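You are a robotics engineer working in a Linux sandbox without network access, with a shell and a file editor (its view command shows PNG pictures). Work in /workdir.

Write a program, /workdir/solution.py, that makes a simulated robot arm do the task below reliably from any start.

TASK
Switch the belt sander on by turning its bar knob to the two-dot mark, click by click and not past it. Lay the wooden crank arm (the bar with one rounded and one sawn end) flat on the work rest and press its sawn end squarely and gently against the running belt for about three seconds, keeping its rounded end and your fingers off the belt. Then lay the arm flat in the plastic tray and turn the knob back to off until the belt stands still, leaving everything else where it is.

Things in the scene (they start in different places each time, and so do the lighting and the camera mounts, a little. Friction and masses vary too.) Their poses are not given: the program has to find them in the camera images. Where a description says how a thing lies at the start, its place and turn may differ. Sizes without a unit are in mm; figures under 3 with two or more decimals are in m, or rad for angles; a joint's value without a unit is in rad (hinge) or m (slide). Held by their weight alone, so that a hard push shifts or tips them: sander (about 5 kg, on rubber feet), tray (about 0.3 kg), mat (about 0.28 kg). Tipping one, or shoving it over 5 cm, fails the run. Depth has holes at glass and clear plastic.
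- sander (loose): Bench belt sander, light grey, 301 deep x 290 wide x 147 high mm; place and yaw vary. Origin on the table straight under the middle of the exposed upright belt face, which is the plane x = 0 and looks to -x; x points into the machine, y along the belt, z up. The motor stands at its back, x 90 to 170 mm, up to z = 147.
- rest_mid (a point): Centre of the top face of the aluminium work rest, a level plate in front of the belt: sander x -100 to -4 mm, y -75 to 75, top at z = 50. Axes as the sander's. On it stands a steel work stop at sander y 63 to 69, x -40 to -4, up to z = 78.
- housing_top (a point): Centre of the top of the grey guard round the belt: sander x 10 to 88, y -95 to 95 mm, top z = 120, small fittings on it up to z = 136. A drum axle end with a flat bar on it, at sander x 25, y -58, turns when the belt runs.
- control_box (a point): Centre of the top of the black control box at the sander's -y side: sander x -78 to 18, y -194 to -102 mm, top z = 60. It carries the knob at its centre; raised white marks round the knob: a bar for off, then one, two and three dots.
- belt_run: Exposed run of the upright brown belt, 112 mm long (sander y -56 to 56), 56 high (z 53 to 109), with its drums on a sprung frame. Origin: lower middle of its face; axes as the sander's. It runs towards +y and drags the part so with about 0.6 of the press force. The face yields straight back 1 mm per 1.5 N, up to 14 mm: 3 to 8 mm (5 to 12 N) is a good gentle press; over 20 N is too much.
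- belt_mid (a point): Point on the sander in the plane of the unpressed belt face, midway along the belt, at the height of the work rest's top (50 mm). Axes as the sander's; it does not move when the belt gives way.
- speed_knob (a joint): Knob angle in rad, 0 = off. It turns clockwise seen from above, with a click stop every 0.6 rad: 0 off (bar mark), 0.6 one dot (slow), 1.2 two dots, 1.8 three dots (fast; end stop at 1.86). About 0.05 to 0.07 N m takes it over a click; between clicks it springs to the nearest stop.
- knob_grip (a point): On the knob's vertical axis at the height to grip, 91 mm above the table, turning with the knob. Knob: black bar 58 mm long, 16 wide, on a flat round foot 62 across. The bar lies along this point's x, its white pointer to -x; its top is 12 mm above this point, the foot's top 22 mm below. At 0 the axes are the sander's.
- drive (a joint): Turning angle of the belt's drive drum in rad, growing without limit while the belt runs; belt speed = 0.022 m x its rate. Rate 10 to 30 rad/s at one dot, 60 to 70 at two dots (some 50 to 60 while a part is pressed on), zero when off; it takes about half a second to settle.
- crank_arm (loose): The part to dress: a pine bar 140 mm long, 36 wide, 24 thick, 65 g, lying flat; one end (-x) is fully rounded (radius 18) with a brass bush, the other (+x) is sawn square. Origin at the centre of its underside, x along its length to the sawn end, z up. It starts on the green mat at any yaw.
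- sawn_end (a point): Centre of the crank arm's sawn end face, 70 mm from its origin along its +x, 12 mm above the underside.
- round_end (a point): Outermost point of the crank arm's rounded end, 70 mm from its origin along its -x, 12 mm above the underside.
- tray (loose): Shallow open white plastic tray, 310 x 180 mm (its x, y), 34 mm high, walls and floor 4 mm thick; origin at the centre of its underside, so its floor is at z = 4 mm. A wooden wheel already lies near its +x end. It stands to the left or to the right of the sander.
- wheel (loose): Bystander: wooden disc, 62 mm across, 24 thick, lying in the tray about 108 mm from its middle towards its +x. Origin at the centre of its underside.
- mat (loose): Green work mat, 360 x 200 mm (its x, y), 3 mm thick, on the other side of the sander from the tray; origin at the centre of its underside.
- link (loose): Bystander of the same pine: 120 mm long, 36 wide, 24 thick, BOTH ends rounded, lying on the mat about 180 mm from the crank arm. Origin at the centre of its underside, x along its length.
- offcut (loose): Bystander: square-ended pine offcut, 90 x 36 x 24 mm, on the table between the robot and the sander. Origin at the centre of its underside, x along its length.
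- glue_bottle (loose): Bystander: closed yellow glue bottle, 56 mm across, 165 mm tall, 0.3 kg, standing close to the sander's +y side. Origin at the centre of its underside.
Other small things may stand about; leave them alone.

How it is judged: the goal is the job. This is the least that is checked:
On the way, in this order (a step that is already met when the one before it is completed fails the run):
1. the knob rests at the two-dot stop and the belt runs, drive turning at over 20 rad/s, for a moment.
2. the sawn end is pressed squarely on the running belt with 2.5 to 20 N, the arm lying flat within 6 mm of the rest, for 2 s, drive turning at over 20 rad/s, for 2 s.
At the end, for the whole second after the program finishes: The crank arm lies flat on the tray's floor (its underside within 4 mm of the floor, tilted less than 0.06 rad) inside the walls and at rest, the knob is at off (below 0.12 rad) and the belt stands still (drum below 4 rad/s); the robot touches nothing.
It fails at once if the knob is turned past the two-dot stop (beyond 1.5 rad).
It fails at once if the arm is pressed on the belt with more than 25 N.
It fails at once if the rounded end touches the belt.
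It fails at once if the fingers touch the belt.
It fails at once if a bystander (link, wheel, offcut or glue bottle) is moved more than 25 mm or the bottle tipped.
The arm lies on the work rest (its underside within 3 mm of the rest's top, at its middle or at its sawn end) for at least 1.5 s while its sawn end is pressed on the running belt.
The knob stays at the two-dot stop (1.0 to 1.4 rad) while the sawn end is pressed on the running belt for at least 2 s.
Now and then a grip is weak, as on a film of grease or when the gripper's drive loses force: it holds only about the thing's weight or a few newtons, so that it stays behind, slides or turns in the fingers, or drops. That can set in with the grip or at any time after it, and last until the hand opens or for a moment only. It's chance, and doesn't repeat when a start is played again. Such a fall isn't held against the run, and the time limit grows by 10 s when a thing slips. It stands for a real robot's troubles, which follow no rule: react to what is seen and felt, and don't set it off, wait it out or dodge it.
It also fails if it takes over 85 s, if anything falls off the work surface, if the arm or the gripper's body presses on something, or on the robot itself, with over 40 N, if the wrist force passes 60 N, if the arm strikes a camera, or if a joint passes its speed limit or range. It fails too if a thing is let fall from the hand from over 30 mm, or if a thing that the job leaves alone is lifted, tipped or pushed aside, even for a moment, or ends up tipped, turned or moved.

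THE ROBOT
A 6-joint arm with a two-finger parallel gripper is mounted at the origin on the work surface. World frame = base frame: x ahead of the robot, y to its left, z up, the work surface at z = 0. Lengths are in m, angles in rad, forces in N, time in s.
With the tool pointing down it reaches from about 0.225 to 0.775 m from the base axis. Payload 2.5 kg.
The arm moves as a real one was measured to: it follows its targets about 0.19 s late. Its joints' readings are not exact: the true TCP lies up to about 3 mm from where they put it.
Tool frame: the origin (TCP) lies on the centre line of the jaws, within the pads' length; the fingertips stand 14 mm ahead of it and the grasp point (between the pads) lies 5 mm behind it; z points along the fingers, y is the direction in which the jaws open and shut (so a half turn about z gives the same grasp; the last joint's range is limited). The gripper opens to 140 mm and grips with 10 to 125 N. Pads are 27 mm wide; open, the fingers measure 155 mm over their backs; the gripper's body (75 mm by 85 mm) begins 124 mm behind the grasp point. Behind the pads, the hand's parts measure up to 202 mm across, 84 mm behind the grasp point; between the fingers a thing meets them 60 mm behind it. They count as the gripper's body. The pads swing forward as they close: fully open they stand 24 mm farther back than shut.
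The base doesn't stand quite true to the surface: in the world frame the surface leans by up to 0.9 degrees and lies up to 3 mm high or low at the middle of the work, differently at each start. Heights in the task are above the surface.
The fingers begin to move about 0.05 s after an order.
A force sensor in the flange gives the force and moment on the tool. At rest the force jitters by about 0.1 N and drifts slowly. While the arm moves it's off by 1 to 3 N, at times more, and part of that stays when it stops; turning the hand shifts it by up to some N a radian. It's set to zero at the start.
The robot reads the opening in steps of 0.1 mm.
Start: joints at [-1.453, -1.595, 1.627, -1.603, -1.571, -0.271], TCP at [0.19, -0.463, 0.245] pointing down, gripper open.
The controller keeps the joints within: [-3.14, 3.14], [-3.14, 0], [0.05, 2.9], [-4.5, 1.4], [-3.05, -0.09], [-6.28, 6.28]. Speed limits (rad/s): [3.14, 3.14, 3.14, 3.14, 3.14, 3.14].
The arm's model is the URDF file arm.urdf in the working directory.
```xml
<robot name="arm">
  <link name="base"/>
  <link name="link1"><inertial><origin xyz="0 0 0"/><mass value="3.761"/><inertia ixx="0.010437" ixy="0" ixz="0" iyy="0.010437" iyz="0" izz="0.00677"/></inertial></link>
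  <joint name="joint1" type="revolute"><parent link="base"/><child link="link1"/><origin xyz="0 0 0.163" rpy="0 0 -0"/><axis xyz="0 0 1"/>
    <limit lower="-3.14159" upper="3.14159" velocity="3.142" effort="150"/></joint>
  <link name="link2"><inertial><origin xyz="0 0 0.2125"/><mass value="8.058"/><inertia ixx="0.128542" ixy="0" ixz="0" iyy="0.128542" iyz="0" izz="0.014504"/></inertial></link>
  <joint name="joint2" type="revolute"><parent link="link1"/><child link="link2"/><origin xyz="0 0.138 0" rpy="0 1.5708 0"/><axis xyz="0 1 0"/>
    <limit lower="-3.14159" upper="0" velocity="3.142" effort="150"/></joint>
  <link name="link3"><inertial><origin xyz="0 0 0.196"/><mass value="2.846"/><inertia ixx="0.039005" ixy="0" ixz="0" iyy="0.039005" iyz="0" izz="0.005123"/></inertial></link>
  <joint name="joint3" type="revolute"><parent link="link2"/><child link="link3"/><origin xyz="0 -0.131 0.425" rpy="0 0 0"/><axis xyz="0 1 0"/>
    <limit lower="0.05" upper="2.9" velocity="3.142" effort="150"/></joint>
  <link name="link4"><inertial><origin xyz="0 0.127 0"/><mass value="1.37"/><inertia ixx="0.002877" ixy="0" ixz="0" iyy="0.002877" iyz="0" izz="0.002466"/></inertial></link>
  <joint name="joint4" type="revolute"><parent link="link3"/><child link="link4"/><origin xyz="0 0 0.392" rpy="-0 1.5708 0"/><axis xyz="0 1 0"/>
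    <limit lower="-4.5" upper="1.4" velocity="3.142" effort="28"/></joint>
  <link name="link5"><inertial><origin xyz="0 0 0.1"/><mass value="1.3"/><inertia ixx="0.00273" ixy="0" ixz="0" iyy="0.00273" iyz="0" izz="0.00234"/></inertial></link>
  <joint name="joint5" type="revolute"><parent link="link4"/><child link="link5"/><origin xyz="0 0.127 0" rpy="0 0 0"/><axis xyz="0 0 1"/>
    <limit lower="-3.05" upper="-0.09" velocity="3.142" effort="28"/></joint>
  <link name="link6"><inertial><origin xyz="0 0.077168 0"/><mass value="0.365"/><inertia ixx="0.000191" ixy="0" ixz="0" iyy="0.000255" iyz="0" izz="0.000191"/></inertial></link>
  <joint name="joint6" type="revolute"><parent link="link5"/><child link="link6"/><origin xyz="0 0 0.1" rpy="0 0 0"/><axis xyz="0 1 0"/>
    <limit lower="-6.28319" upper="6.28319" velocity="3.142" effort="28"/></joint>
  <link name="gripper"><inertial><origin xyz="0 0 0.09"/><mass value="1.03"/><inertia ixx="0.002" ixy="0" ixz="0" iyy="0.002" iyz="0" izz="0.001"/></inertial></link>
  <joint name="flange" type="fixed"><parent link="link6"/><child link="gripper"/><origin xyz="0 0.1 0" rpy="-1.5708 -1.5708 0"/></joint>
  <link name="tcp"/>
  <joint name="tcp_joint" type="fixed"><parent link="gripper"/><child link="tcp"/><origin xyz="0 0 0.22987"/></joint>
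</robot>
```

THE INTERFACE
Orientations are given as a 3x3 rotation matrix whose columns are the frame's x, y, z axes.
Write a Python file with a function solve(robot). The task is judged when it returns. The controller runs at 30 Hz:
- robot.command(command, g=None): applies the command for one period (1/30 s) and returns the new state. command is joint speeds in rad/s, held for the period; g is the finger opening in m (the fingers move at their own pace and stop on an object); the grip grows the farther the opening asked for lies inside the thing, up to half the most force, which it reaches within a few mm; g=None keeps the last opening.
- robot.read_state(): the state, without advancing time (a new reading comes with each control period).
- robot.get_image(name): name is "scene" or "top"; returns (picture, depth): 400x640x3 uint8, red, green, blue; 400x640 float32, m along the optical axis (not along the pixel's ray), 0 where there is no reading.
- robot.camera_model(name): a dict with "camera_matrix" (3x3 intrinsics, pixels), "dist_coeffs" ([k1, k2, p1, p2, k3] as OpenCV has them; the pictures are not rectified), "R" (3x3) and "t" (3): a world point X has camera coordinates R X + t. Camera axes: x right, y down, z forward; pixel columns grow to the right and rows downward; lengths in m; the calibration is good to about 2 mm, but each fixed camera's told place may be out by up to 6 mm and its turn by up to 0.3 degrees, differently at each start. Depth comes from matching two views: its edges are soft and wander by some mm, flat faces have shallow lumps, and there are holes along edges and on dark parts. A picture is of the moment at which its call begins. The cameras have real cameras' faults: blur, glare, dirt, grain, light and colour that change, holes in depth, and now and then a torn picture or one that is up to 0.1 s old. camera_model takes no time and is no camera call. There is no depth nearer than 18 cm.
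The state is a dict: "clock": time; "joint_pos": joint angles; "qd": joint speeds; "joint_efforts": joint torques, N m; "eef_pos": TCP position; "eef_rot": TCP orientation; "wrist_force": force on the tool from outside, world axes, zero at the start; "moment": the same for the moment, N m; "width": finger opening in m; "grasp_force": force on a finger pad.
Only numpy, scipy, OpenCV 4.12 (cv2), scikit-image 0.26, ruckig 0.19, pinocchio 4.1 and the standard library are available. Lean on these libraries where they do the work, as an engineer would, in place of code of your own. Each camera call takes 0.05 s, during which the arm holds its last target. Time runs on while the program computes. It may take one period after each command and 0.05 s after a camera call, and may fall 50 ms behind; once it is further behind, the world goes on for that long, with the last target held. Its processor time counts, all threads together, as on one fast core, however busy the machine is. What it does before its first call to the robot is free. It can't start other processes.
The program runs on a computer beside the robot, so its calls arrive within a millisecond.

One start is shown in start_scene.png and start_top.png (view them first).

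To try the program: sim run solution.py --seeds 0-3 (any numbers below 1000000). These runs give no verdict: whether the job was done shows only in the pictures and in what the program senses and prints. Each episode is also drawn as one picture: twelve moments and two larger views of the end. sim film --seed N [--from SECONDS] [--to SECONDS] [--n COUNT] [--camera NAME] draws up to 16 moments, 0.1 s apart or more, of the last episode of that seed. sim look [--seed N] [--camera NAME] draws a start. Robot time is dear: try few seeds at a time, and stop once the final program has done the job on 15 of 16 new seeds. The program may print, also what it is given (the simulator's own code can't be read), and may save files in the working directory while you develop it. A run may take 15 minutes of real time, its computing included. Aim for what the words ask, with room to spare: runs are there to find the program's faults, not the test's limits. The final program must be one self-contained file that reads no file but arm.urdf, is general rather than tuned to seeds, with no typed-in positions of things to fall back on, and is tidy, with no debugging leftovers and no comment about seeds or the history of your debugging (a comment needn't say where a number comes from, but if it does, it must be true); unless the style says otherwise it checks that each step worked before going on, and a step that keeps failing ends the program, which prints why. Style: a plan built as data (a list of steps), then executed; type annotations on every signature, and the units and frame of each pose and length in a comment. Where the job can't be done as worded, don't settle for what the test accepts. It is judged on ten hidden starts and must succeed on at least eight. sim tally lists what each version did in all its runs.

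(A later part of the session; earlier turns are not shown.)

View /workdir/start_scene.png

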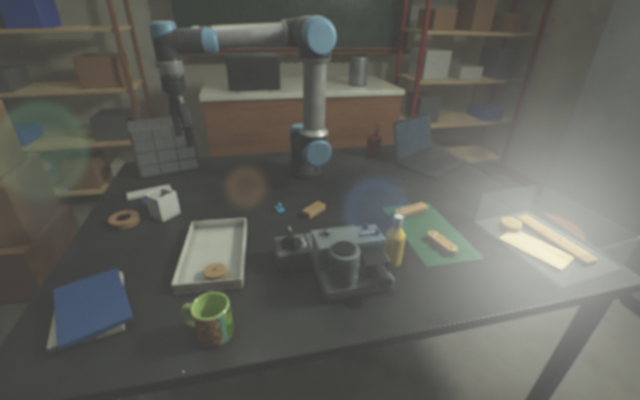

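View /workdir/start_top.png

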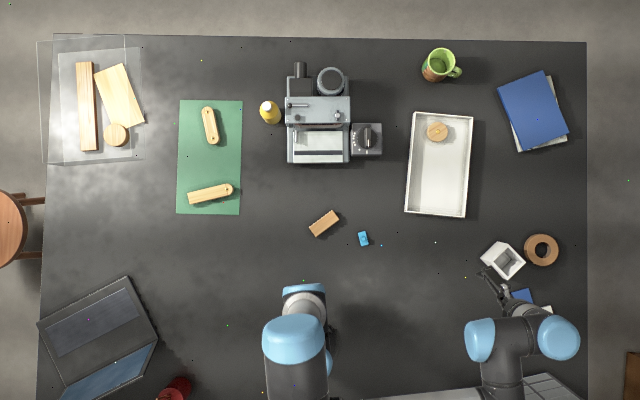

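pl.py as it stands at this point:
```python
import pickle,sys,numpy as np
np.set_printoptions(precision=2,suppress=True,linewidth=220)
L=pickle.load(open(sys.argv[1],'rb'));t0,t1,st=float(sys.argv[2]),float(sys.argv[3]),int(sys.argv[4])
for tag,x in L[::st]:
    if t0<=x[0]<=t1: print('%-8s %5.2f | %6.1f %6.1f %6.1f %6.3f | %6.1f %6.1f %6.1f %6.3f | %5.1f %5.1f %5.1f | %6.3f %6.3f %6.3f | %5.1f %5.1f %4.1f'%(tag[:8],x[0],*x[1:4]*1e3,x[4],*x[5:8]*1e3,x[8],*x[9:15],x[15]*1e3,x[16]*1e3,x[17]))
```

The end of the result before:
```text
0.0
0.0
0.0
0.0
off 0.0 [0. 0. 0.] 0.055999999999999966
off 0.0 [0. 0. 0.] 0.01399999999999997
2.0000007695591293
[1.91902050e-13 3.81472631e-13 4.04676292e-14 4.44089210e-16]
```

```bash
cd /workdir; sim run dev.py --seeds 0; python3 pl.py log.pkl 2.9 13.5 2
```

```text
seed 0: ran (22.82 s, 0.78 s of it while the program computed)
  peaks (forces smoothed over 0.04 s; joint_speed as a share of its limit): {'wrist_N': 32.86, 'joint_speed': 0.63}
  printed:
    0.4917
    0.675
    0.8333
    1.0833
    off 0.0071859999999999945 [-1.94489997 -0.15757628 -0.116406  ] 0.07237199999999999
    off 0.00273 [-0.06878454 -1.4918843   0.35824126] 0.02146
seed 0 drawn, picture: /workdir/pics/film_14_0.png
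1 run
go        2.92 |  587.3 -174.7  132.0 -1.692 |  587.2 -174.9  133.0 -1.692 |   2.3  -0.9   0.1 | -0.044 -0.082 -0.002 |   0.0   0.0  0.0
go        2.98 |  587.3 -174.7  132.0 -1.692 |  587.2 -174.8  132.5 -1.692 |   2.2  -0.9   0.3 | -0.039 -0.081  0.006 |   0.0   0.0  0.0
go        3.05 |  587.3 -174.7  132.0 -1.692 |  587.3 -174.8  132.3 -1.692 |   2.4  -1.0   0.1 | -0.050 -0.079  0.003 |   0.0   0.0  0.0
go        3.12 |  587.3 -174.7  132.0 -1.692 |  587.3 -174.7  132.1 -1.692 |   2.5  -1.0   0.0 | -0.050 -0.079 -0.001 |   0.0   0.0  0.0
go        3.18 |  587.3 -174.7  132.0 -1.692 |  587.3 -174.7  132.1 -1.692 |   2.3  -1.0  -0.1 | -0.055 -0.085 -0.000 |   0.0   0.0  0.0
go        3.25 |  587.3 -174.7  132.0 -1.692 |  587.3 -174.7  132.0 -1.692 |   2.4  -1.1   0.2 | -0.053 -0.075 -0.000 |   0.0   0.0  0.0
go        3.32 |  587.3 -174.7  132.0 -1.692 |  587.3 -174.7  132.0 -1.692 |   2.3  -1.1   0.1 | -0.044 -0.079  0.004 |   0.0   0.0  0.0
touch     3.38 |  587.3 -174.7  131.7 -1.692 |  587.3 -174.7  132.0 -1.692 |   2.3  -1.0  -0.0 | -0.054 -0.082 -0.002 |   0.0   0.0  0.0
touch     3.45 |  587.3 -174.7  131.0 -1.692 |  587.3 -174.7  132.0 -1.692 |   2.3  -1.0   0.2 | -0.052 -0.068  0.001 |   0.0   0.0  0.0
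touch     3.52 |  587.3 -174.7  130.4 -1.692 |  587.3 -174.7  131.7 -1.692 |   2.1  -0.8   0.2 | -0.061 -0.075 -0.004 |   0.0   0.0  0.0
touch     3.58 |  587.3 -174.7  129.7 -1.692 |  587.3 -174.7  131.3 -1.692 |   2.1  -1.0   0.3 | -0.042 -0.077 -0.012 |   0.0   0.0  0.0
touch     3.65 |  587.3 -174.7  129.0 -1.692 |  587.3 -174.7  130.7 -1.692 |   2.0  -0.9   0.0 | -0.048 -0.076  0.011 |   0.0   0.0  0.0
touch     3.72 |  587.3 -174.7  128.4 -1.692 |  587.3 -174.7  130.1 -1.692 |   2.0  -0.9  -0.0 | -0.046 -0.073  0.001 |   0.0   0.0  0.0
touch     3.78 |  587.3 -174.7  127.7 -1.692 |  587.3 -174.7  129.5 -1.692 |   2.0  -1.3   0.2 | -0.050 -0.072  0.006 |   0.0   0.0  0.0
touch     3.85 |  587.3 -174.7  127.0 -1.692 |  587.3 -174.7  128.8 -1.692 |   2.0  -1.1   0.3 | -0.054 -0.083 -0.005 |   0.0   0.0  0.0
touch     3.92 |  587.3 -174.7  126.4 -1.692 |  587.3 -174.7  128.2 -1.692 |   2.0  -0.9  -0.1 | -0.052 -0.063  0.012 |   0.0   0.0  0.0
touch     3.98 |  587.3 -174.7  125.7 -1.692 |  587.3 -174.7  127.5 -1.692 |   1.8  -0.9   0.4 | -0.049 -0.071  0.008 |   0.0   0.0  0.0
touch     4.05 |  587.3 -174.7  125.0 -1.692 |  587.3 -174.7  126.9 -1.692 |   1.9  -0.8   0.2 | -0.035 -0.075  0.000 |   0.0   0.0  0.0
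touch     4.12 |  587.3 -174.7  124.4 -1.692 |  587.3 -174.7  126.2 -1.692 |   2.2  -1.1   0.3 | -0.041 -0.073 -0.001 |   0.0   0.0  0.0
touch     4.18 |  587.3 -174.7  123.7 -1.692 |  587.3 -174.7  125.5 -1.692 |   2.1  -1.0   0.1 | -0.039 -0.077 -0.002 |   0.0   0.0  0.0
touch     4.25 |  587.3 -174.7  123.0 -1.692 |  587.3 -174.7  124.9 -1.692 |   2.3  -0.9   0.5 | -0.039 -0.076  0.001 |   0.0   0.0  0.0
touch     4.32 |  587.3 -174.7  122.4 -1.692 |  587.3 -174.7  124.2 -1.692 |   2.2  -0.7   0.0 | -0.049 -0.076  0.006 |   0.0   0.0  0.0
touch     4.38 |  587.3 -174.7  121.7 -1.692 |  587.3 -174.7  123.5 -1.692 |   1.8  -1.0  -0.1 | -0.050 -0.059  0.007 |   0.0   0.0  0.0
touch     4.45 |  587.3 -174.7  121.0 -1.692 |  587.3 -174.7  122.9 -1.692 |   2.1  -0.8  -0.1 | -0.050 -0.060  0.002 |   0.0   0.0  0.0
touch     4.52 |  587.3 -174.7  120.4 -1.692 |  587.3 -174.7  122.2 -1.692 |   2.0  -1.0   0.1 | -0.055 -0.066 -0.003 |   0.0   0.0  0.0
touch     4.58 |  587.3 -174.7  119.7 -1.692 |  587.3 -174.7  121.5 -1.692 |   2.2  -1.0   0.2 | -0.046 -0.075 -0.000 |   0.0   0.0  0.0
touch     4.65 |  587.3 -174.7  119.0 -1.692 |  587.3 -174.7  120.9 -1.692 |   2.1  -0.9   0.2 | -0.054 -0.065 -0.006 |   0.0   0.0  0.0
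touch     4.72 |  587.3 -174.7  118.4 -1.692 |  587.3 -174.7  120.2 -1.692 |   1.9  -0.9   0.4 | -0.049 -0.069  0.009 |   0.0   0.0  0.0
touch     4.78 |  587.3 -174.7  117.7 -1.692 |  587.3 -174.7  119.5 -1.692 |   1.8  -1.1   0.0 | -0.052 -0.077 -0.004 |   0.0   0.0  0.0
touch     4.85 |  587.3 -174.7  117.0 -1.692 |  587.4 -174.8  119.1 -1.692 |   0.3  -0.2   7.6 |  0.282  0.545 -0.009 |   0.0   0.0  3.8
stop      4.92 |  587.4 -174.8  119.1 -1.692 |  587.6 -174.8  119.0 -1.692 |  -1.3   1.1  12.5 |  0.568  1.139 -0.003 |   0.0   0.0  6.2
stop      4.98 |  587.4 -174.8  119.1 -1.692 |  587.5 -174.8  119.1 -1.692 |  -0.8   0.6   7.7 |  0.416  0.888 -0.003 |   0.0   0.0  3.8
stop      5.05 |  587.4 -174.8  119.1 -1.692 |  587.4 -174.8  119.1 -1.692 |  -0.3   0.1   5.1 |  0.301  0.665 -0.002 |   0.0   0.0  2.5
stop      5.12 |  587.4 -174.8  119.1 -1.692 |  587.4 -174.8  119.2 -1.692 |   0.1  -0.1   3.8 |  0.235  0.551  0.006 |   0.0   0.0  1.8
stop      5.18 |  587.4 -174.8  119.1 -1.692 |  587.4 -174.8  119.2 -1.692 |   0.6  -0.2   2.9 |  0.171  0.427 -0.009 |   0.0   0.0  1.5
stop      5.25 |  587.4 -174.8  119.1 -1.692 |  587.4 -174.8  119.2 -1.692 |   0.4  -0.7   2.7 |  0.152  0.364 -0.001 |   0.0   0.0  1.3
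stop      5.32 |  587.4 -174.8  119.1 -1.692 |  587.4 -174.8  119.2 -1.692 |   0.5  -0.5   2.6 |  0.154  0.354  0.005 |   0.0   0.0  1.2
stop      5.38 |  587.4 -174.8  119.1 -1.692 |  587.4 -174.8  119.2 -1.692 |   0.9  -0.4   2.6 |  0.141  0.340  0.002 |   0.0   0.0  1.2
stop      5.45 |  587.4 -174.8  119.1 -1.692 |  587.4 -174.8  119.2 -1.692 |   0.7  -0.4   2.5 |  0.145  0.338  0.006 |   0.0   0.0  1.1
stop      5.52 |  587.4 -174.8  119.1 -1.692 |  587.4 -174.8  119.2 -1.692 |   0.6  -0.5   2.5 |  0.133  0.338  0.002 |   0.0   0.0  1.1
up        5.58 |  587.4 -174.8  119.1 -1.692 |  587.4 -174.8  119.2 -1.692 |   0.7  -0.5   2.4 |  0.148  0.329  0.002 |   0.0   0.0  1.1
up        5.65 |  587.4 -174.8  120.4 -1.692 |  587.4 -174.8  119.2 -1.692 |   0.7  -0.4   2.1 |  0.113  0.305 -0.003 |   0.0   0.0  0.9
up        5.72 |  587.4 -174.8  123.8 -1.692 |  587.4 -174.7  119.4 -1.692 |   2.1  -1.1  -0.3 | -0.053 -0.077  0.001 |   0.0  -0.0  0.0
up        5.78 |  587.4 -174.8  127.4 -1.692 |  587.4 -174.7  120.5 -1.692 |   2.1  -1.3  -0.2 | -0.040 -0.072 -0.013 |   0.0  -0.0  0.0
up        5.85 |  587.4 -174.8  129.0 -1.692 |  587.4 -174.8  122.7 -1.692 |   2.2  -0.9  -0.6 | -0.046 -0.069  0.010 |   0.0  -0.0  0.0
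up        5.92 |  587.4 -174.8  129.1 -1.692 |  587.5 -174.8  125.1 -1.692 |   2.4  -1.3   0.1 | -0.062 -0.082 -0.003 |   0.0  -0.0  0.0
up        5.98 |  587.4 -174.8  129.1 -1.692 |  587.5 -174.8  126.9 -1.692 |   2.1  -0.8   0.1 | -0.041 -0.072  0.002 |  90.0   2.4  0.0
up        6.05 |  587.4 -174.8  129.1 -1.692 |  587.5 -174.8  128.0 -1.692 |   1.9  -0.8  -0.2 | -0.044 -0.058  0.009 |  90.0  18.2  0.0
up        6.12 |  587.4 -174.8  129.1 -1.692 |  587.5 -174.8  128.5 -1.692 |   2.0  -0.6  -0.6 | -0.034 -0.064  0.002 |  90.0  34.8  0.0
up        6.18 |  587.4 -174.8  129.1 -1.692 |  587.5 -174.8  128.8 -1.692 |   2.0  -0.7  -0.4 | -0.041 -0.060  0.003 |  90.0  51.5  0.0
up        6.25 |  587.4 -174.8  129.1 -1.692 |  587.5 -174.8  128.9 -1.692 |   2.0  -0.8  -0.5 | -0.039 -0.070 -0.004 |  90.0  68.2  0.0
up        6.32 |  587.4 -174.8  129.1 -1.692 |  587.4 -174.8  129.0 -1.692 |   2.2  -0.8  -0.5 | -0.042 -0.072 -0.001 |  90.0  84.8  0.0
up        6.38 |  587.4 -174.8  129.1 -1.692 |  587.4 -174.8  129.1 -1.692 |   2.2  -0.7  -0.7 | -0.047 -0.061  0.002 |  90.0  90.0  0.0
up        6.45 |  587.4 -174.8  129.1 -1.692 |  587.4 -174.8  129.1 -1.692 |   2.1  -0.7  -0.6 | -0.054 -0.067  0.001 |  90.0  90.0  0.0
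up        6.52 |  587.4 -174.8  129.1 -1.692 |  587.4 -174.8  129.1 -1.692 |   2.2  -0.8  -0.6 | -0.038 -0.066 -0.006 |  90.0  90.0  0.0
up        6.58 |  587.4 -174.8  129.1 -1.692 |  587.4 -174.8  129.1 -1.692 |   2.3  -0.7  -0.5 | -0.035 -0.072 -0.008 |  90.0  90.0  0.0
up        6.65 |  587.4 -174.8  129.1 -1.692 |  587.4 -174.8  129.1 -1.692 |   2.1  -0.8  -0.8 | -0.046 -0.086 -0.004 |  90.0  90.0  0.0
up        6.72 |  587.4 -174.8  129.1 -1.692 |  587.4 -174.8  129.1 -1.692 |   2.0  -0.9  -0.6 | -0.030 -0.071 -0.004 |  90.0  90.0  0.0
up        6.78 |  587.4 -174.8  129.1 -1.692 |  587.4 -174.8  129.1 -1.692 |   2.1  -0.6  -0.5 | -0.051 -0.067 -0.003 |  90.0  90.0  0.0
up        6.85 |  587.4 -174.8  129.1 -1.692 |  587.4 -174.8  129.1 -1.692 |   2.3  -0.8  -0.5 | -0.043 -0.066 -0.001 |  90.0  90.0  0.0
up        6.92 |  587.4 -174.8  129.1 -1.692 |  587.4 -174.8  129.1 -1.692 |   2.1  -0.8  -0.7 | -0.037 -0.075  0.000 |  90.0  90.0  0.0
down      6.98 |  587.4 -174.8  128.7 -1.692 |  587.4 -174.8  129.1 -1.692 |   2.1  -0.7  -0.6 | -0.031 -0.067 -0.002 |  90.0  90.0  0.0
down      7.05 |  587.4 -174.8  125.9 -1.692 |  587.5 -174.8  129.0 -1.692 |   2.2  -1.0  -0.3 | -0.046 -0.069  0.008 |  90.0  90.0  0.0
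down      7.12 |  587.4 -174.8  120.2 -1.692 |  587.5 -174.8  128.3 -1.692 |   2.0  -0.5   0.3 | -0.033 -0.067  0.008 |  90.0  90.0  0.0
down      7.18 |  587.4 -174.8  113.6 -1.692 |  587.5 -174.8  126.1 -1.692 |   1.8  -0.4   0.8 | -0.039 -0.058  0.003 |  90.0  90.0  0.0
down      7.25 |  587.4 -174.8  106.9 -1.692 |  587.6 -174.8  122.2 -1.692 |   2.0  -0.9  -0.1 | -0.049 -0.065 -0.004 |  90.0  90.0  0.0
down      7.32 |  587.4 -174.8  100.3 -1.692 |  587.6 -174.8  117.0 -1.692 |   2.3  -0.9   0.5 | -0.059 -0.064  0.003 |  90.0  90.0  0.0
down      7.38 |  587.4 -174.8   95.2 -1.692 |  587.6 -174.8  111.1 -1.692 |   2.2  -1.0   0.5 | -0.052 -0.070  0.003 |  90.0  90.0  0.0
down      7.45 |  587.4 -174.8   93.2 -1.692 |  587.5 -174.8  105.2 -1.692 |   2.1  -0.6  -0.2 | -0.059 -0.070  0.000 |  90.0  90.0  0.0
down      7.52 |  587.4 -174.8   93.1 -1.692 |  587.4 -174.8  100.2 -1.692 |   2.3  -0.8  -0.3 | -0.046 -0.077  0.003 |  90.0  90.0  0.0
rot       7.58 |  587.4 -174.8   93.1 -1.692 |  587.4 -174.7   96.9 -1.692 |   2.6  -0.8  -0.5 | -0.053 -0.077  0.013 |  90.0  90.0  0.0
rot       7.65 |  587.4 -174.8   93.1 -1.692 |  587.4 -174.8   95.0 -1.692 |   2.0  -1.0  -0.1 | -0.048 -0.080 -0.003 |  90.0  90.0  0.0
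rot       7.72 |  587.4 -174.8   93.1 -1.692 |  587.4 -174.7   94.1 -1.692 |   2.4  -0.6  -0.1 | -0.042 -0.085  0.000 |  90.0  90.0  0.0
rot       7.78 |  587.4 -174.8   93.1 -1.692 |  587.4 -174.8   93.6 -1.692 |   2.4  -0.5  -0.2 | -0.036 -0.087 -0.001 |  90.0  90.0  0.0
rot       7.85 |  587.4 -174.8   93.1 -1.692 |  587.4 -174.8   93.3 -1.692 |   2.3  -0.8   0.1 | -0.047 -0.081 -0.001 |  90.0  90.0  0.0
rot       7.92 |  587.4 -174.8   93.1 -1.692 |  587.4 -174.8   93.2 -1.692 |   2.2  -0.4   0.3 | -0.039 -0.080  0.012 |  90.0  90.0  0.0
rot       7.98 |  587.4 -174.8   93.1 -1.692 |  587.4 -174.8   93.1 -1.692 |   2.4  -0.8   0.1 | -0.045 -0.083  0.005 |  90.0  90.0  0.0
rot       8.05 |  587.4 -174.8   93.1 -1.692 |  587.4 -174.8   93.1 -1.692 |   2.4  -0.6   0.1 | -0.041 -0.081 -0.008 |  90.0  90.0  0.0
rot       8.12 |  587.4 -174.8   93.1 -1.692 |  587.4 -174.8   93.1 -1.692 |   2.3  -0.7   0.3 | -0.045 -0.085 -0.006 |  90.0  90.0  0.0
rot       8.18 |  587.4 -174.8   93.1 -1.692 |  587.4 -174.8   93.1 -1.692 |   2.4  -0.9   0.3 | -0.039 -0.087  0.003 |  90.0  90.0  0.0
rot       8.25 |  587.4 -174.8   93.1 -1.692 |  587.4 -174.8   93.1 -1.692 |   2.3  -0.8   0.5 | -0.038 -0.079  0.005 |  90.0  90.0  0.0
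rot       8.32 |  587.4 -174.8   93.1 -1.692 |  587.4 -174.8   93.1 -1.692 |   2.4  -0.6   0.3 | -0.040 -0.084 -0.003 |  90.0  90.0  0.0
pinch     8.38 |  587.4 -174.8   93.1 -1.692 |  587.4 -174.8   93.1 -1.692 |   2.2  -0.6   0.3 | -0.039 -0.084  0.007 |  89.0  90.0  0.0
pinch     8.45 |  587.4 -174.8   93.1 -1.692 |  587.4 -174.8   93.1 -1.692 |   2.4  -0.6   0.4 | -0.037 -0.068 -0.006 |  87.0  88.4  0.0
pinch     8.52 |  587.4 -174.8   93.1 -1.692 |  587.4 -174.8   93.1 -1.692 |   2.2  -0.8   0.1 | -0.050 -0.069  0.001 |  85.0  86.3  0.0
pinch     8.58 |  587.4 -174.8   93.1 -1.692 |  587.4 -174.8   93.1 -1.692 |   2.3  -0.5   0.2 | -0.044 -0.070 -0.008 |  83.0  84.4  0.0
pinch     8.65 |  587.4 -174.8   93.1 -1.692 |  587.4 -174.8   93.1 -1.692 |   2.4  -0.9   0.2 | -0.056 -0.079  0.003 |  81.0  82.3  0.0
pinch     8.72 |  587.4 -174.8   93.1 -1.692 |  587.4 -174.8   93.1 -1.692 |   2.4  -0.8   0.3 | -0.035 -0.081  0.004 |  79.0  80.4  0.0
pinch     8.78 |  587.4 -174.8   93.1 -1.692 |  587.4 -174.8   93.1 -1.692 |   2.4  -0.6   0.2 | -0.051 -0.079  0.006 |  77.0  78.3  0.0
pinch     8.85 |  587.4 -174.8   93.1 -1.692 |  587.4 -174.8   93.1 -1.692 |   2.4  -0.7   0.2 | -0.045 -0.063  0.005 |  75.0  76.4  0.0
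pinch     8.92 |  587.4 -174.8   93.1 -1.692 |  587.4 -174.8   93.1 -1.692 |   2.2  -0.8   0.2 | -0.031 -0.065 -0.002 |  73.0  74.3  0.0
pinch     8.98 |  587.4 -174.8   93.1 -1.692 |  587.4 -174.8   93.1 -1.692 |  -2.0  -0.2   2.5 |  0.182  1.273  0.018 |  71.0  72.4  1.9
pinched   9.05 |  587.4 -174.8   93.1 -1.692 |  587.0 -174.7   93.0 -1.693 |   1.7  -1.3  -0.2 | -0.060  0.042 -0.001 |  72.4  72.1  0.3
pinched   9.12 |  587.4 -174.8   93.1 -1.692 |  587.2 -174.7   93.0 -1.692 |   0.5  -1.0  -0.2 | -0.006  0.413  0.002 |  72.4  72.4  0.7
pinched   9.18 |  587.4 -174.8   93.1 -1.692 |  587.3 -174.7   93.0 -1.692 |   0.3  -0.9   0.2 |  0.005  0.427  0.008 |  72.4  72.4  0.8
pinched   9.25 |  587.4 -174.8   93.1 -1.692 |  587.2 -174.7   93.0 -1.692 |   0.4  -0.8   0.2 |  0.010  0.419  0.002 |  72.4  72.4  0.8
centre    9.32 |  587.5 -174.8   93.1 -1.692 |  587.2 -174.7   93.0 -1.692 |   0.4  -0.9  -0.0 |  0.011  0.412  0.002 |  90.0  72.4  0.8
centre    9.38 |  588.7 -174.9   93.1 -1.692 |  587.4 -174.8   93.0 -1.692 |   2.1  -0.8   0.1 | -0.060 -0.050 -0.003 |  90.0  82.3  0.0
centre    9.45 |  591.6 -175.3   93.1 -1.692 |  587.7 -174.8   93.1 -1.692 |   1.7  -1.0   0.0 | -0.057 -0.032 -0.008 |  90.0  89.8  0.0
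centre    9.52 |  594.1 -175.6   93.1 -1.692 |  588.8 -174.9   93.1 -1.692 |   1.6  -1.0  -0.3 | -0.040 -0.038  0.004 |  90.0  90.0  0.0
centre    9.58 |  594.6 -175.6   93.1 -1.692 |  590.6 -175.2   93.1 -1.692 |   1.8  -1.0   0.1 | -0.059 -0.072 -0.005 |  90.0  90.0  0.0
centre    9.65 |  594.6 -175.6   93.1 -1.692 |  592.2 -175.4   93.1 -1.692 |   2.0  -1.5   0.2 | -0.080 -0.090  0.002 |  90.0  90.0  0.0
centre    9.72 |  594.6 -175.6   93.1 -1.692 |  593.3 -175.5   93.1 -1.692 |   1.6  -1.3  -0.2 | -0.065 -0.070 -0.016 |  90.0  90.0  0.0
centre    9.78 |  594.6 -175.6   93.1 -1.692 |  593.9 -175.6   93.1 -1.692 |   1.8  -1.3  -0.1 | -0.063 -0.079 -0.005 |  90.0  90.0  0.0
centre    9.85 |  594.6 -175.6   93.1 -1.692 |  594.2 -175.6   93.1 -1.692 |   2.0  -1.1   0.3 | -0.057 -0.067  0.005 |  90.0  90.0  0.0
centre    9.92 |  594.6 -175.6   93.1 -1.692 |  594.4 -175.6   93.1 -1.692 |   1.8  -1.1   0.2 | -0.059 -0.073 -0.002 |  90.0  90.0  0.0
rot       9.98 |  594.6 -175.6   93.1 -1.690 |  594.5 -175.6   93.1 -1.692 |   1.7  -1.1   0.1 | -0.076 -0.066 -0.011 |  90.0  90.0  0.0
rot      10.05 |  594.6 -175.6   93.1 -1.677 |  594.5 -175.6   93.1 -1.692 |   1.6  -1.2   0.1 | -0.058 -0.049 -0.003 |  90.0  90.0  0.0
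rot      10.12 |  594.6 -175.6   93.1 -1.640 |  594.5 -175.6   93.1 -1.688 |   2.1  -1.0   0.1 | -0.053 -0.058 -0.011 |  90.0  90.0  0.0
rot      10.18 |  594.6 -175.6   93.1 -1.577 |  594.6 -175.6   93.1 -1.675 |   1.8  -0.7  -0.1 | -0.062 -0.053 -0.003 |  90.0  90.0  0.0
rot      10.25 |  594.6 -175.6   93.1 -1.487 |  594.6 -175.6   93.1 -1.645 |   0.9  -0.6   0.1 | -0.042 -0.060 -0.013 |  90.0  90.0  0.0
rot      10.32 |  594.6 -175.6   93.1 -1.372 |  594.6 -175.6   93.1 -1.595 |   1.2  -1.1  -0.0 | -0.034 -0.040 -0.008 |  90.0  90.0  0.0
rot      10.38 |  594.6 -175.6   93.1 -1.242 |  594.6 -175.6   93.1 -1.522 |   0.9  -0.4  -0.4 | -0.029 -0.028 -0.011 |  90.0  90.0  0.0
rot      10.45 |  594.6 -175.6   93.1 -1.109 |  594.6 -175.6   93.1 -1.427 |   0.3   0.5  -0.6 |  0.005 -0.003 -0.005 |  90.0  90.0  0.0
rot      10.52 |  594.6 -175.6   93.1 -0.976 |  594.6 -175.6   93.1 -1.316 |   0.2  -0.4  -0.1 | -0.025 -0.001  0.002 |  90.0  90.0  0.0
rot      10.58 |  594.6 -175.6   93.1 -0.842 |  594.6 -175.6   93.1 -1.195 |  -0.4  -0.1   0.5 | -0.016  0.015 -0.000 |  90.0  90.0  0.0
rot      10.65 |  594.6 -175.6   93.1 -0.709 |  594.6 -175.6   93.1 -1.068 |  -0.5  -0.3   0.7 | -0.015  0.041 -0.001 |  90.0  90.0  0.0
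rot      10.72 |  594.6 -175.6   93.1 -0.576 |  594.6 -175.6   93.1 -0.938 |  -1.6  -0.3   1.4 | -0.010  0.056  0.010 |  90.0  90.0  0.0
rot      10.78 |  594.6 -175.6   93.1 -0.446 |  594.6 -175.6   93.1 -0.807 |  -3.1  -0.7   0.1 | -0.007  0.065  0.033 |  90.0  90.0  0.0
rot      10.85 |  594.6 -175.6   93.1 -0.331 |  594.7 -175.9   93.2 -0.675 |  -3.8  -2.1   0.1 | -0.348  0.187 -0.014 |  90.0  90.0  0.5
rot      10.92 |  594.6 -175.6   93.1 -0.240 |  594.6 -175.8   93.1 -0.548 |  -2.6  -1.5  -0.1 | -0.264  0.100 -0.005 |  90.0  90.0  0.4
rot      10.98 |  594.6 -175.6   93.1 -0.176 |  594.6 -175.8   93.2 -0.431 |  -3.7  -1.1  -0.2 | -0.084  0.165  0.037 |  90.0  90.0  0.0
rot      11.05 |  594.6 -175.6   93.1 -0.138 |  594.6 -175.7   93.1 -0.332 |  -3.3  -0.6   0.0 | -0.047  0.147  0.039 |  90.0  90.0  0.0
rot      11.12 |  594.6 -175.6   93.1 -0.124 |  594.6 -175.7   93.1 -0.253 |  -5.1  -1.7  -0.4 | -0.047  0.160  0.039 |  90.0  90.0  0.0
rot      11.18 |  594.6 -175.6   93.1 -0.122 |  594.6 -175.6   93.1 -0.198 |  -5.0  -1.0  -0.7 | -0.071  0.158  0.054 |  90.0  90.0  0.0
rot      11.25 |  594.6 -175.6   93.1 -0.122 |  594.6 -175.6   93.1 -0.164 |  -4.9  -1.3   0.0 | -0.072  0.170  0.048 |  48.0  90.0  0.0
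rot      11.32 |  594.6 -175.6   93.1 -0.122 |  594.6 -175.6   93.1 -0.144 |  -5.2  -1.8  -0.4 | -0.070  0.152  0.041 |  48.0  80.1  0.0
rot      11.38 |  594.6 -175.6   93.1 -0.122 |  594.6 -175.6   93.1 -0.133 |  -5.2  -1.5  -0.2 | -0.069  0.171  0.040 |  48.0  63.5  0.0
rot      11.45 |  594.6 -175.6   93.1 -0.122 |  594.6 -175.6   93.1 -0.128 |  -5.1  -1.4  -0.4 | -0.075  0.175  0.035 |  48.0  49.0  0.0
rot      11.52 |  594.6 -175.6   93.1 -0.122 |  594.6 -175.6   93.1 -0.125 |  -5.0  -1.4  -0.2 | -0.073  0.171  0.043 |  48.0  48.0  0.0
rot      11.58 |  594.6 -175.6   93.1 -0.122 |  594.6 -175.6   93.1 -0.123 |  -4.9  -1.4  -0.3 | -0.062  0.161  0.040 |  48.0  48.0  0.0
rot      11.65 |  594.6 -175.6   93.1 -0.122 |  594.6 -175.6   93.1 -0.122 |  -5.0  -1.2   0.0 | -0.067  0.167  0.040 |  48.0  48.0  0.0
rot      11.72 |  594.6 -175.6   93.1 -0.122 |  594.6 -175.6   93.1 -0.122 |  -5.0  -1.4  -0.2 | -0.068  0.166  0.045 |  48.0  48.0  0.0
rot      11.78 |  594.6 -175.6   93.1 -0.122 |  594.6 -175.6   93.1 -0.122 |  -4.6  -1.4  -0.1 | -0.065  0.174  0.029 |  48.0  48.0  0.0
rot      11.85 |  594.6 -175.6   93.1 -0.122 |  594.6 -175.6   93.1 -0.122 |  -5.0  -1.5  -0.1 | -0.065  0.158  0.035 |  48.0  48.0  0.0
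rot      11.92 |  594.6 -175.6   93.1 -0.122 |  594.6 -175.6   93.1 -0.122 |  -4.8  -1.5  -0.1 | -0.060  0.169  0.042 |  48.0  48.0  0.0
rot      11.98 |  594.6 -175.6   93.1 -0.122 |  594.6 -175.6   93.1 -0.122 |  -4.7  -1.4  -0.1 | -0.077  0.161  0.046 |  48.0  48.0  0.0
pinch    12.05 |  594.6 -175.6   93.1 -0.122 |  594.6 -175.6   93.1 -0.122 |  -5.0  -1.4  -0.2 | -0.068  0.166  0.035 |  47.0  48.0  0.0
pinch    12.12 |  594.6 -175.6   93.1 -0.122 |  594.6 -175.6   93.1 -0.122 |  -4.7  -1.3  -0.2 | -0.066  0.185  0.041 |  45.0  46.3  0.0
pinch    12.18 |  594.6 -175.6   93.1 -0.122 |  594.6 -175.6   93.1 -0.122 |  -4.9  -1.3  -0.1 | -0.058  0.172  0.040 |  43.0  44.4  0.0
pinch    12.25 |  594.6 -175.6   93.1 -0.122 |  594.6 -175.6   93.1 -0.122 |  -4.7  -1.3  -0.1 | -0.061  0.175  0.043 |  41.0  42.3  0.0
pinch    12.32 |  594.6 -175.6   93.1 -0.122 |  594.6 -175.6   93.1 -0.122 |  -4.8  -1.4  -0.3 | -0.054  0.165  0.036 |  39.0  40.4  0.0
pinch    12.38 |  594.6 -175.6   93.1 -0.122 |  594.6 -175.6   93.1 -0.122 |  -4.9  -1.2  -0.1 | -0.067  0.176  0.049 |  37.0  38.3  0.0
pinch    12.45 |  594.6 -175.6   93.1 -0.122 |  594.6 -175.6   93.1 -0.122 |  -4.9  -1.5  -0.1 | -0.069  0.162  0.039 |  35.0  36.4  0.0
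pinch    12.52 |  594.6 -175.6   93.1 -0.122 |  594.6 -175.6   93.1 -0.122 |  -4.7  -1.4  -0.4 | -0.057  0.162  0.038 |  33.0  34.3  0.0
pinch    12.58 |  594.6 -175.6   93.1 -0.122 |  594.6 -175.6   93.1 -0.122 |  -4.8  -1.4  -0.2 | -0.073  0.165  0.044 |  31.0  32.4  0.0
pinch    12.65 |  594.6 -175.6   93.1 -0.122 |  594.6 -175.6   93.1 -0.122 |  -4.7  -1.4  -0.0 | -0.060  0.165  0.041 |  29.0  30.3  0.0
pinch    12.72 |  594.6 -175.6   93.1 -0.122 |  594.6 -175.6   93.1 -0.122 |  -4.9  -1.3  -0.4 | -0.070  0.161  0.036 |  27.0  28.4  0.0
pinch    12.78 |  594.6 -175.6   93.1 -0.122 |  594.6 -175.6   93.1 -0.122 |  -4.9  -1.4  -0.0 | -0.063  0.175  0.047 |  25.0  26.3  0.0
pinch    12.85 |  594.6 -175.6   93.1 -0.122 |  594.6 -175.6   93.1 -0.122 |  -4.9  -1.4  -0.1 | -0.056  0.152  0.039 |  23.0  24.4  0.0
pinch    12.92 |  594.6 -175.6   93.1 -0.122 |  594.6 -175.6   93.1 -0.122 |  -4.9  -1.4  -0.2 | -0.061  0.172  0.034 |  21.0  22.3  0.0
pinched  12.98 |  594.6 -175.6   93.1 -0.122 |  594.5 -176.0   93.2 -0.122 |  -5.4  -6.9   0.2 | -1.877  0.424  0.106 |  21.5  20.4  2.8
pinched  13.05 |  594.6 -175.6   93.1 -0.122 |  594.5 -175.9   93.1 -0.122 |  -5.0  -2.8   0.5 | -0.493  0.270  0.058 |  21.5  21.5  0.7
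pinched  13.12 |  594.6 -175.6   93.1 -0.122 |  594.5 -175.9   93.1 -0.122 |  -4.8  -2.9   0.2 | -0.535  0.266  0.044 |  21.5  21.5  0.7
pinched  13.18 |  594.6 -175.6   93.1 -0.122 |  594.5 -175.9   93.1 -0.122 |  -5.0  -2.8   0.2 | -0.540  0.262  0.055 |  21.5  21.5  0.7
pinched  13.25 |  594.6 -175.6   93.1 -0.122 |  594.5 -175.9   93.1 -0.122 |  -4.9  -2.9   0.3 | -0.538  0.264  0.063 |  21.5  21.5  0.7
centre   13.32 |  594.6 -175.3   93.1 -0.122 |  594.5 -175.9   93.1 -0.122 |  -4.8  -3.1   0.2 | -0.545  0.270  0.059 |  21.5  21.5  0.7
centre   13.38 |  594.8 -173.7   93.1 -0.122 |  594.5 -175.8   93.1 -0.122 |  -4.9  -3.5   0.0 | -0.731  0.283  0.069 |  21.5  21.5  1.0
centre   13.45 |  594.9 -172.9   93.1 -0.122 |  594.6 -175.6   93.2 -0.122 |  -5.6  -5.8   0.0 | -1.581  0.366  0.094 |  21.5  21.5  2.3
```

```bash
cd /workdir; python3 pl.py log.pkl 13.5 23 4; python3 -c "
import pickle,cv2,numpy as np
f=pickle.load(open('run_frames.pkl','rb'));cv2.imwrite('o0.png',cv2.resize(np.hstack([x[60:200,270:400,::-1] for x in f[:5]]),None,fx=3,fy=3,interpolation=0))"
```

View /workdir/pics/film_14_0.png

View /workdir/o0.png

```text
centre   13.52 |  594.9 -172.9   93.1 -0.122 |  594.6 -175.3   93.2 -0.122 |  -5.7  -9.2  -0.9 | -2.722  0.414  0.134 |  21.5  21.5  4.1
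centre   13.65 |  594.9 -172.9   93.1 -0.122 |  594.6 -175.0   93.2 -0.123 |  -5.7 -13.2  -2.1 | -3.913  0.426  0.185 |  21.5  21.5  5.9
centre   13.78 |  594.9 -172.9   93.1 -0.122 |  594.6 -174.9   93.2 -0.123 |  -5.6 -14.1  -2.2 | -4.216  0.417  0.183 |  21.5  21.5  6.3
grip     13.92 |  594.9 -172.9   93.1 -0.122 |  594.4 -175.8   93.5 -0.123 |  -9.8 -20.1   1.0 | -6.153  1.699  0.291 |  13.0  14.5 37.6
grip     14.05 |  594.9 -172.9   93.1 -0.122 |  594.4 -175.9   93.5 -0.123 |  -9.3 -19.8   0.5 | -6.108  1.533  0.279 |  13.0  14.5 37.8
grip     14.18 |  594.9 -172.9   93.1 -0.122 |  594.4 -175.9   93.5 -0.123 |  -9.0 -19.9   0.5 | -6.116  1.538  0.279 |  13.0  14.5 37.8
grip     14.32 |  594.9 -172.9   93.1 -0.122 |  594.4 -175.9   93.5 -0.123 |  -9.2 -19.8   0.6 | -6.101  1.538  0.282 |  13.0  14.5 37.8
turn     14.45 |  594.9 -172.9   93.1 -0.124 |  594.4 -175.9   93.5 -0.123 |  -9.2 -20.0   0.5 | -6.115  1.526  0.291 |  13.0  14.5 37.8
turn     14.58 |  594.9 -172.9   93.1 -0.173 |  594.4 -175.9   93.5 -0.128 |  -8.9 -20.2  -0.1 | -6.271  1.539  0.331 |  13.0  14.5 37.7
turn     14.72 |  594.9 -172.9   93.1 -0.287 |  594.3 -176.2   93.5 -0.168 |  -9.1 -23.8  -0.5 | -7.416  1.605  0.507 |  13.0  14.5 37.8
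turn     14.85 |  594.9 -172.9   93.1 -0.407 |  594.2 -176.4   93.5 -0.256 | -10.7 -23.2   0.4 | -7.346  2.192  0.468 |  13.0  14.5 38.0
turn     14.98 |  594.9 -172.9   93.1 -0.527 |  594.0 -176.5   93.5 -0.367 | -12.8 -23.3   1.4 | -7.542  2.925  0.465 |  13.0  14.5 38.1
turn     15.12 |  594.9 -172.9   93.1 -0.645 |  593.8 -176.6   93.5 -0.485 | -14.3 -23.2   3.2 | -7.609  3.725  0.455 |  13.0  14.5 38.3
turn     15.25 |  594.9 -172.9   93.1 -0.715 |  593.5 -176.7   93.5 -0.600 | -15.6 -22.6   4.4 | -7.475  4.413  0.434 |  13.0  14.5 38.4
turn     15.38 |  594.9 -172.9   93.1 -0.722 |  593.4 -176.7   93.5 -0.680 | -17.2 -23.1   5.2 | -7.419  4.922  0.415 |  13.0  14.5 38.5
turn     15.52 |  594.9 -172.9   93.1 -0.722 |  593.3 -176.7   93.5 -0.711 | -17.9 -22.9   5.7 | -7.415  5.125  0.426 |  13.0  14.5 38.5
turn     15.65 |  594.9 -172.9   93.1 -0.722 |  593.3 -176.7   93.5 -0.721 | -17.1 -22.9   5.5 | -7.393  5.167  0.416 |  13.0  14.5 38.5
turn     15.78 |  594.9 -172.9   93.1 -0.722 |  593.3 -176.7   93.5 -0.723 | -17.1 -22.4   5.6 | -7.404  5.179  0.419 |  13.0  14.5 38.5
turn     15.92 |  594.9 -172.9   93.1 -0.737 |  593.3 -176.7   93.5 -0.724 | -17.4 -22.5   5.6 | -7.410  5.214  0.428 |  13.0  14.5 38.5
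turn     16.05 |  594.9 -172.9   93.1 -0.827 |  593.2 -176.8   93.5 -0.742 | -18.9 -23.8   6.4 | -7.793  5.664  0.481 |  13.0  14.5 38.6
turn     16.18 |  594.9 -172.9   93.1 -0.947 |  593.0 -176.9   93.5 -0.808 | -19.1 -22.3   7.3 | -7.286  5.843  0.583 |  13.0  14.5 38.9
turn     16.32 |  594.9 -172.9   93.1 -1.067 |  593.0 -176.6   93.5 -0.911 | -20.8 -21.2   8.7 | -7.069  6.525  0.567 |  13.0  14.5 39.0
turn     16.45 |  594.9 -172.9   93.1 -1.187 |  592.9 -176.5   93.5 -1.026 | -22.1 -20.4   9.9 | -6.654  6.999  0.526 |  13.0  14.5 39.1
turn     16.58 |  594.9 -172.9   93.1 -1.291 |  592.7 -176.4   93.5 -1.144 | -23.3 -18.9  11.1 | -6.220  7.591  0.485 |  13.0  14.5 39.1
turn     16.72 |  594.9 -172.9   93.1 -1.321 |  592.7 -176.2   93.5 -1.246 | -23.6 -17.1  11.9 | -5.801  7.898  0.460 |  13.0  14.5 39.2
turn     16.85 |  594.9 -172.9   93.1 -1.322 |  592.6 -176.1   93.5 -1.300 | -23.7 -17.3  13.1 | -5.627  8.107  0.449 |  13.0  14.5 39.2
turn     16.98 |  594.9 -172.9   93.1 -1.322 |  592.6 -176.1   93.5 -1.317 | -23.7 -17.4  13.1 | -5.594  8.179  0.430 |  13.0  14.5 39.2
turn     17.12 |  594.9 -172.9   93.1 -1.322 |  592.6 -176.1   93.5 -1.322 | -23.9 -17.3  13.2 | -5.563  8.200  0.441 |  13.0  14.5 39.2
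turn     17.65 |  594.9 -172.9   93.1 -1.320 |  592.6 -176.1   93.5 -1.324 | -24.1 -17.6  12.9 | -5.581  8.237  0.440 |  13.0  14.5 39.2
turn     17.78 |  594.9 -172.9   93.1 -1.270 |  592.6 -176.1   93.5 -1.319 | -23.7 -17.3  12.7 | -5.542  8.037  0.392 |  13.0  14.5 39.2
turn     17.92 |  594.9 -172.9   93.1 -1.157 |  592.9 -175.9   93.5 -1.279 | -19.1 -16.0   9.9 | -5.315  6.464  0.265 |  13.0  14.5 38.9
turn     18.05 |  594.9 -172.9   93.1 -1.037 |  593.7 -175.6   93.5 -1.191 | -11.3 -14.8   5.5 | -4.784  3.486  0.160 |  13.0  14.5 38.5
turn     18.18 |  594.9 -172.9   93.1 -0.917 |  594.6 -175.1   93.6 -1.079 |  -2.5 -12.7   0.0 | -3.905  0.209  0.026 |  13.0  14.4 38.2
turn     18.32 |  594.9 -172.9   93.1 -0.799 |  595.5 -174.4   93.6 -0.961 |   6.3  -8.6  -2.8 | -2.683 -2.758 -0.077 |  13.0  14.4 38.0
turn     18.45 |  594.9 -172.9   93.1 -0.728 |  596.3 -173.7   93.7 -0.846 |  12.9  -4.3  -5.2 | -1.345 -5.136 -0.173 |  13.0  14.4 37.9
turn     18.58 |  594.9 -172.9   93.1 -0.722 |  596.7 -173.0   93.7 -0.766 |  14.2  -0.5  -4.4 | -0.147 -5.503 -0.186 |  13.0  14.4 38.0
turn     18.72 |  594.9 -172.9   93.1 -0.722 |  596.8 -172.7   93.7 -0.734 |  14.5   0.5  -4.6 |  0.271 -5.687 -0.208 |  13.0  14.4 38.0
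turn     18.85 |  594.9 -172.9   93.1 -0.722 |  596.8 -172.6   93.7 -0.725 |  14.8   0.8  -4.7 |  0.394 -5.757 -0.238 |  13.0  14.4 38.0
turn     18.98 |  594.9 -172.9   93.1 -0.722 |  596.8 -172.6   93.7 -0.722 |  15.1   0.6  -4.8 |  0.401 -5.795 -0.253 |  13.0  14.4 38.0
turn     19.12 |  594.9 -172.9   93.1 -0.706 |  596.8 -172.6   93.7 -0.721 |  15.2   0.8  -4.6 |  0.424 -5.812 -0.277 |  13.0  14.4 38.0
turn     19.25 |  594.9 -172.9   93.1 -0.616 |  596.9 -172.5   93.7 -0.704 |  15.2   0.5  -3.8 |  0.441 -6.020 -0.364 |  13.0  14.4 38.1
turn     19.38 |  594.9 -172.9   93.1 -0.497 |  597.0 -172.0   93.7 -0.637 |  15.8   5.7  -4.0 |  2.132 -6.236 -0.404 |  13.0  14.4 38.1
turn     19.52 |  594.9 -172.9   93.1 -0.377 |  597.2 -171.3   93.7 -0.534 |  16.1  10.6  -1.7 |  3.843 -6.342 -0.414 |  13.0  14.4 38.3
turn     19.65 |  594.9 -172.9   93.1 -0.257 |  597.2 -170.6   93.6 -0.418 |  14.3  15.6   0.2 |  5.373 -5.892 -0.405 |  13.0  14.4 38.6
turn     19.78 |  594.9 -172.9   93.1 -0.152 |  597.1 -170.0   93.6 -0.300 |  12.2  18.4   1.9 |  6.588 -5.222 -0.396 |  13.0  14.4 38.8
turn     19.92 |  594.9 -172.9   93.1 -0.122 |  597.0 -169.6   93.6 -0.197 |   9.9  19.9   3.9 |  7.297 -4.547 -0.359 |  13.0  14.4 39.0
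turn     20.05 |  594.9 -172.9   93.1 -0.122 |  596.9 -169.5   93.6 -0.143 |   8.6  21.0   4.1 |  7.598 -4.233 -0.351 |  13.0  14.4 39.1
turn     20.18 |  594.9 -172.9   93.1 -0.122 |  596.9 -169.4   93.6 -0.126 |   8.6  21.4   4.7 |  7.712 -4.146 -0.359 |  13.0  14.4 39.1
turn     20.32 |  594.9 -172.9   93.1 -0.122 |  596.8 -169.4   93.6 -0.121 |   8.5  21.3   4.8 |  7.724 -4.115 -0.401 |  13.0  14.4 39.1
open     20.45 |  594.9 -172.9   93.1 -0.122 |  596.8 -169.5   93.6 -0.120 |   6.8  13.8  -1.1 |  4.616 -3.498 -0.205 |  40.0  16.7  7.5
open     20.58 |  594.9 -172.9   93.1 -0.122 |  595.0 -172.8   93.1 -0.121 |  -4.4  -1.3   0.0 | -0.073  0.159  0.044 |  40.0  40.0  0.0
open     20.72 |  594.9 -172.9   93.1 -0.122 |  594.9 -172.9   93.1 -0.122 |  -4.4  -1.3   0.0 | -0.066  0.136  0.029 |  40.0  40.0  0.0
open     20.85 |  594.9 -172.9   93.1 -0.122 |  594.9 -172.9   93.1 -0.122 |  -4.4  -1.4   0.1 | -0.058  0.153  0.037 |  40.0  40.0  0.0
open     20.98 |  594.9 -172.9   94.4 -0.122 |  594.9 -172.9   93.1 -0.122 |  -4.4  -1.4   0.1 | -0.059  0.146  0.023 |  40.0  40.0  0.0
open     21.12 |  594.9 -172.9  108.7 -0.122 |  594.8 -172.9   94.8 -0.122 |  -4.3  -1.1  -1.1 | -0.076  0.156  0.031 |  40.0  40.0  0.0
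open     21.25 |  594.9 -172.9  133.6 -0.122 |  594.8 -172.9  105.5 -0.122 |  -3.9  -1.5  -1.0 | -0.072  0.162  0.025 |  40.0  40.0  0.0
open     21.38 |  594.9 -172.9  150.7 -0.122 |  595.1 -173.1  125.5 -0.122 |  -5.0  -1.3  -0.4 | -0.076  0.161  0.038 |  40.0  40.0  0.0
open     21.52 |  594.9 -172.9  153.1 -0.122 |  595.3 -173.1  142.9 -0.122 |  -4.9  -1.7   0.4 | -0.082  0.159  0.034 |  40.0  40.0  0.0
```

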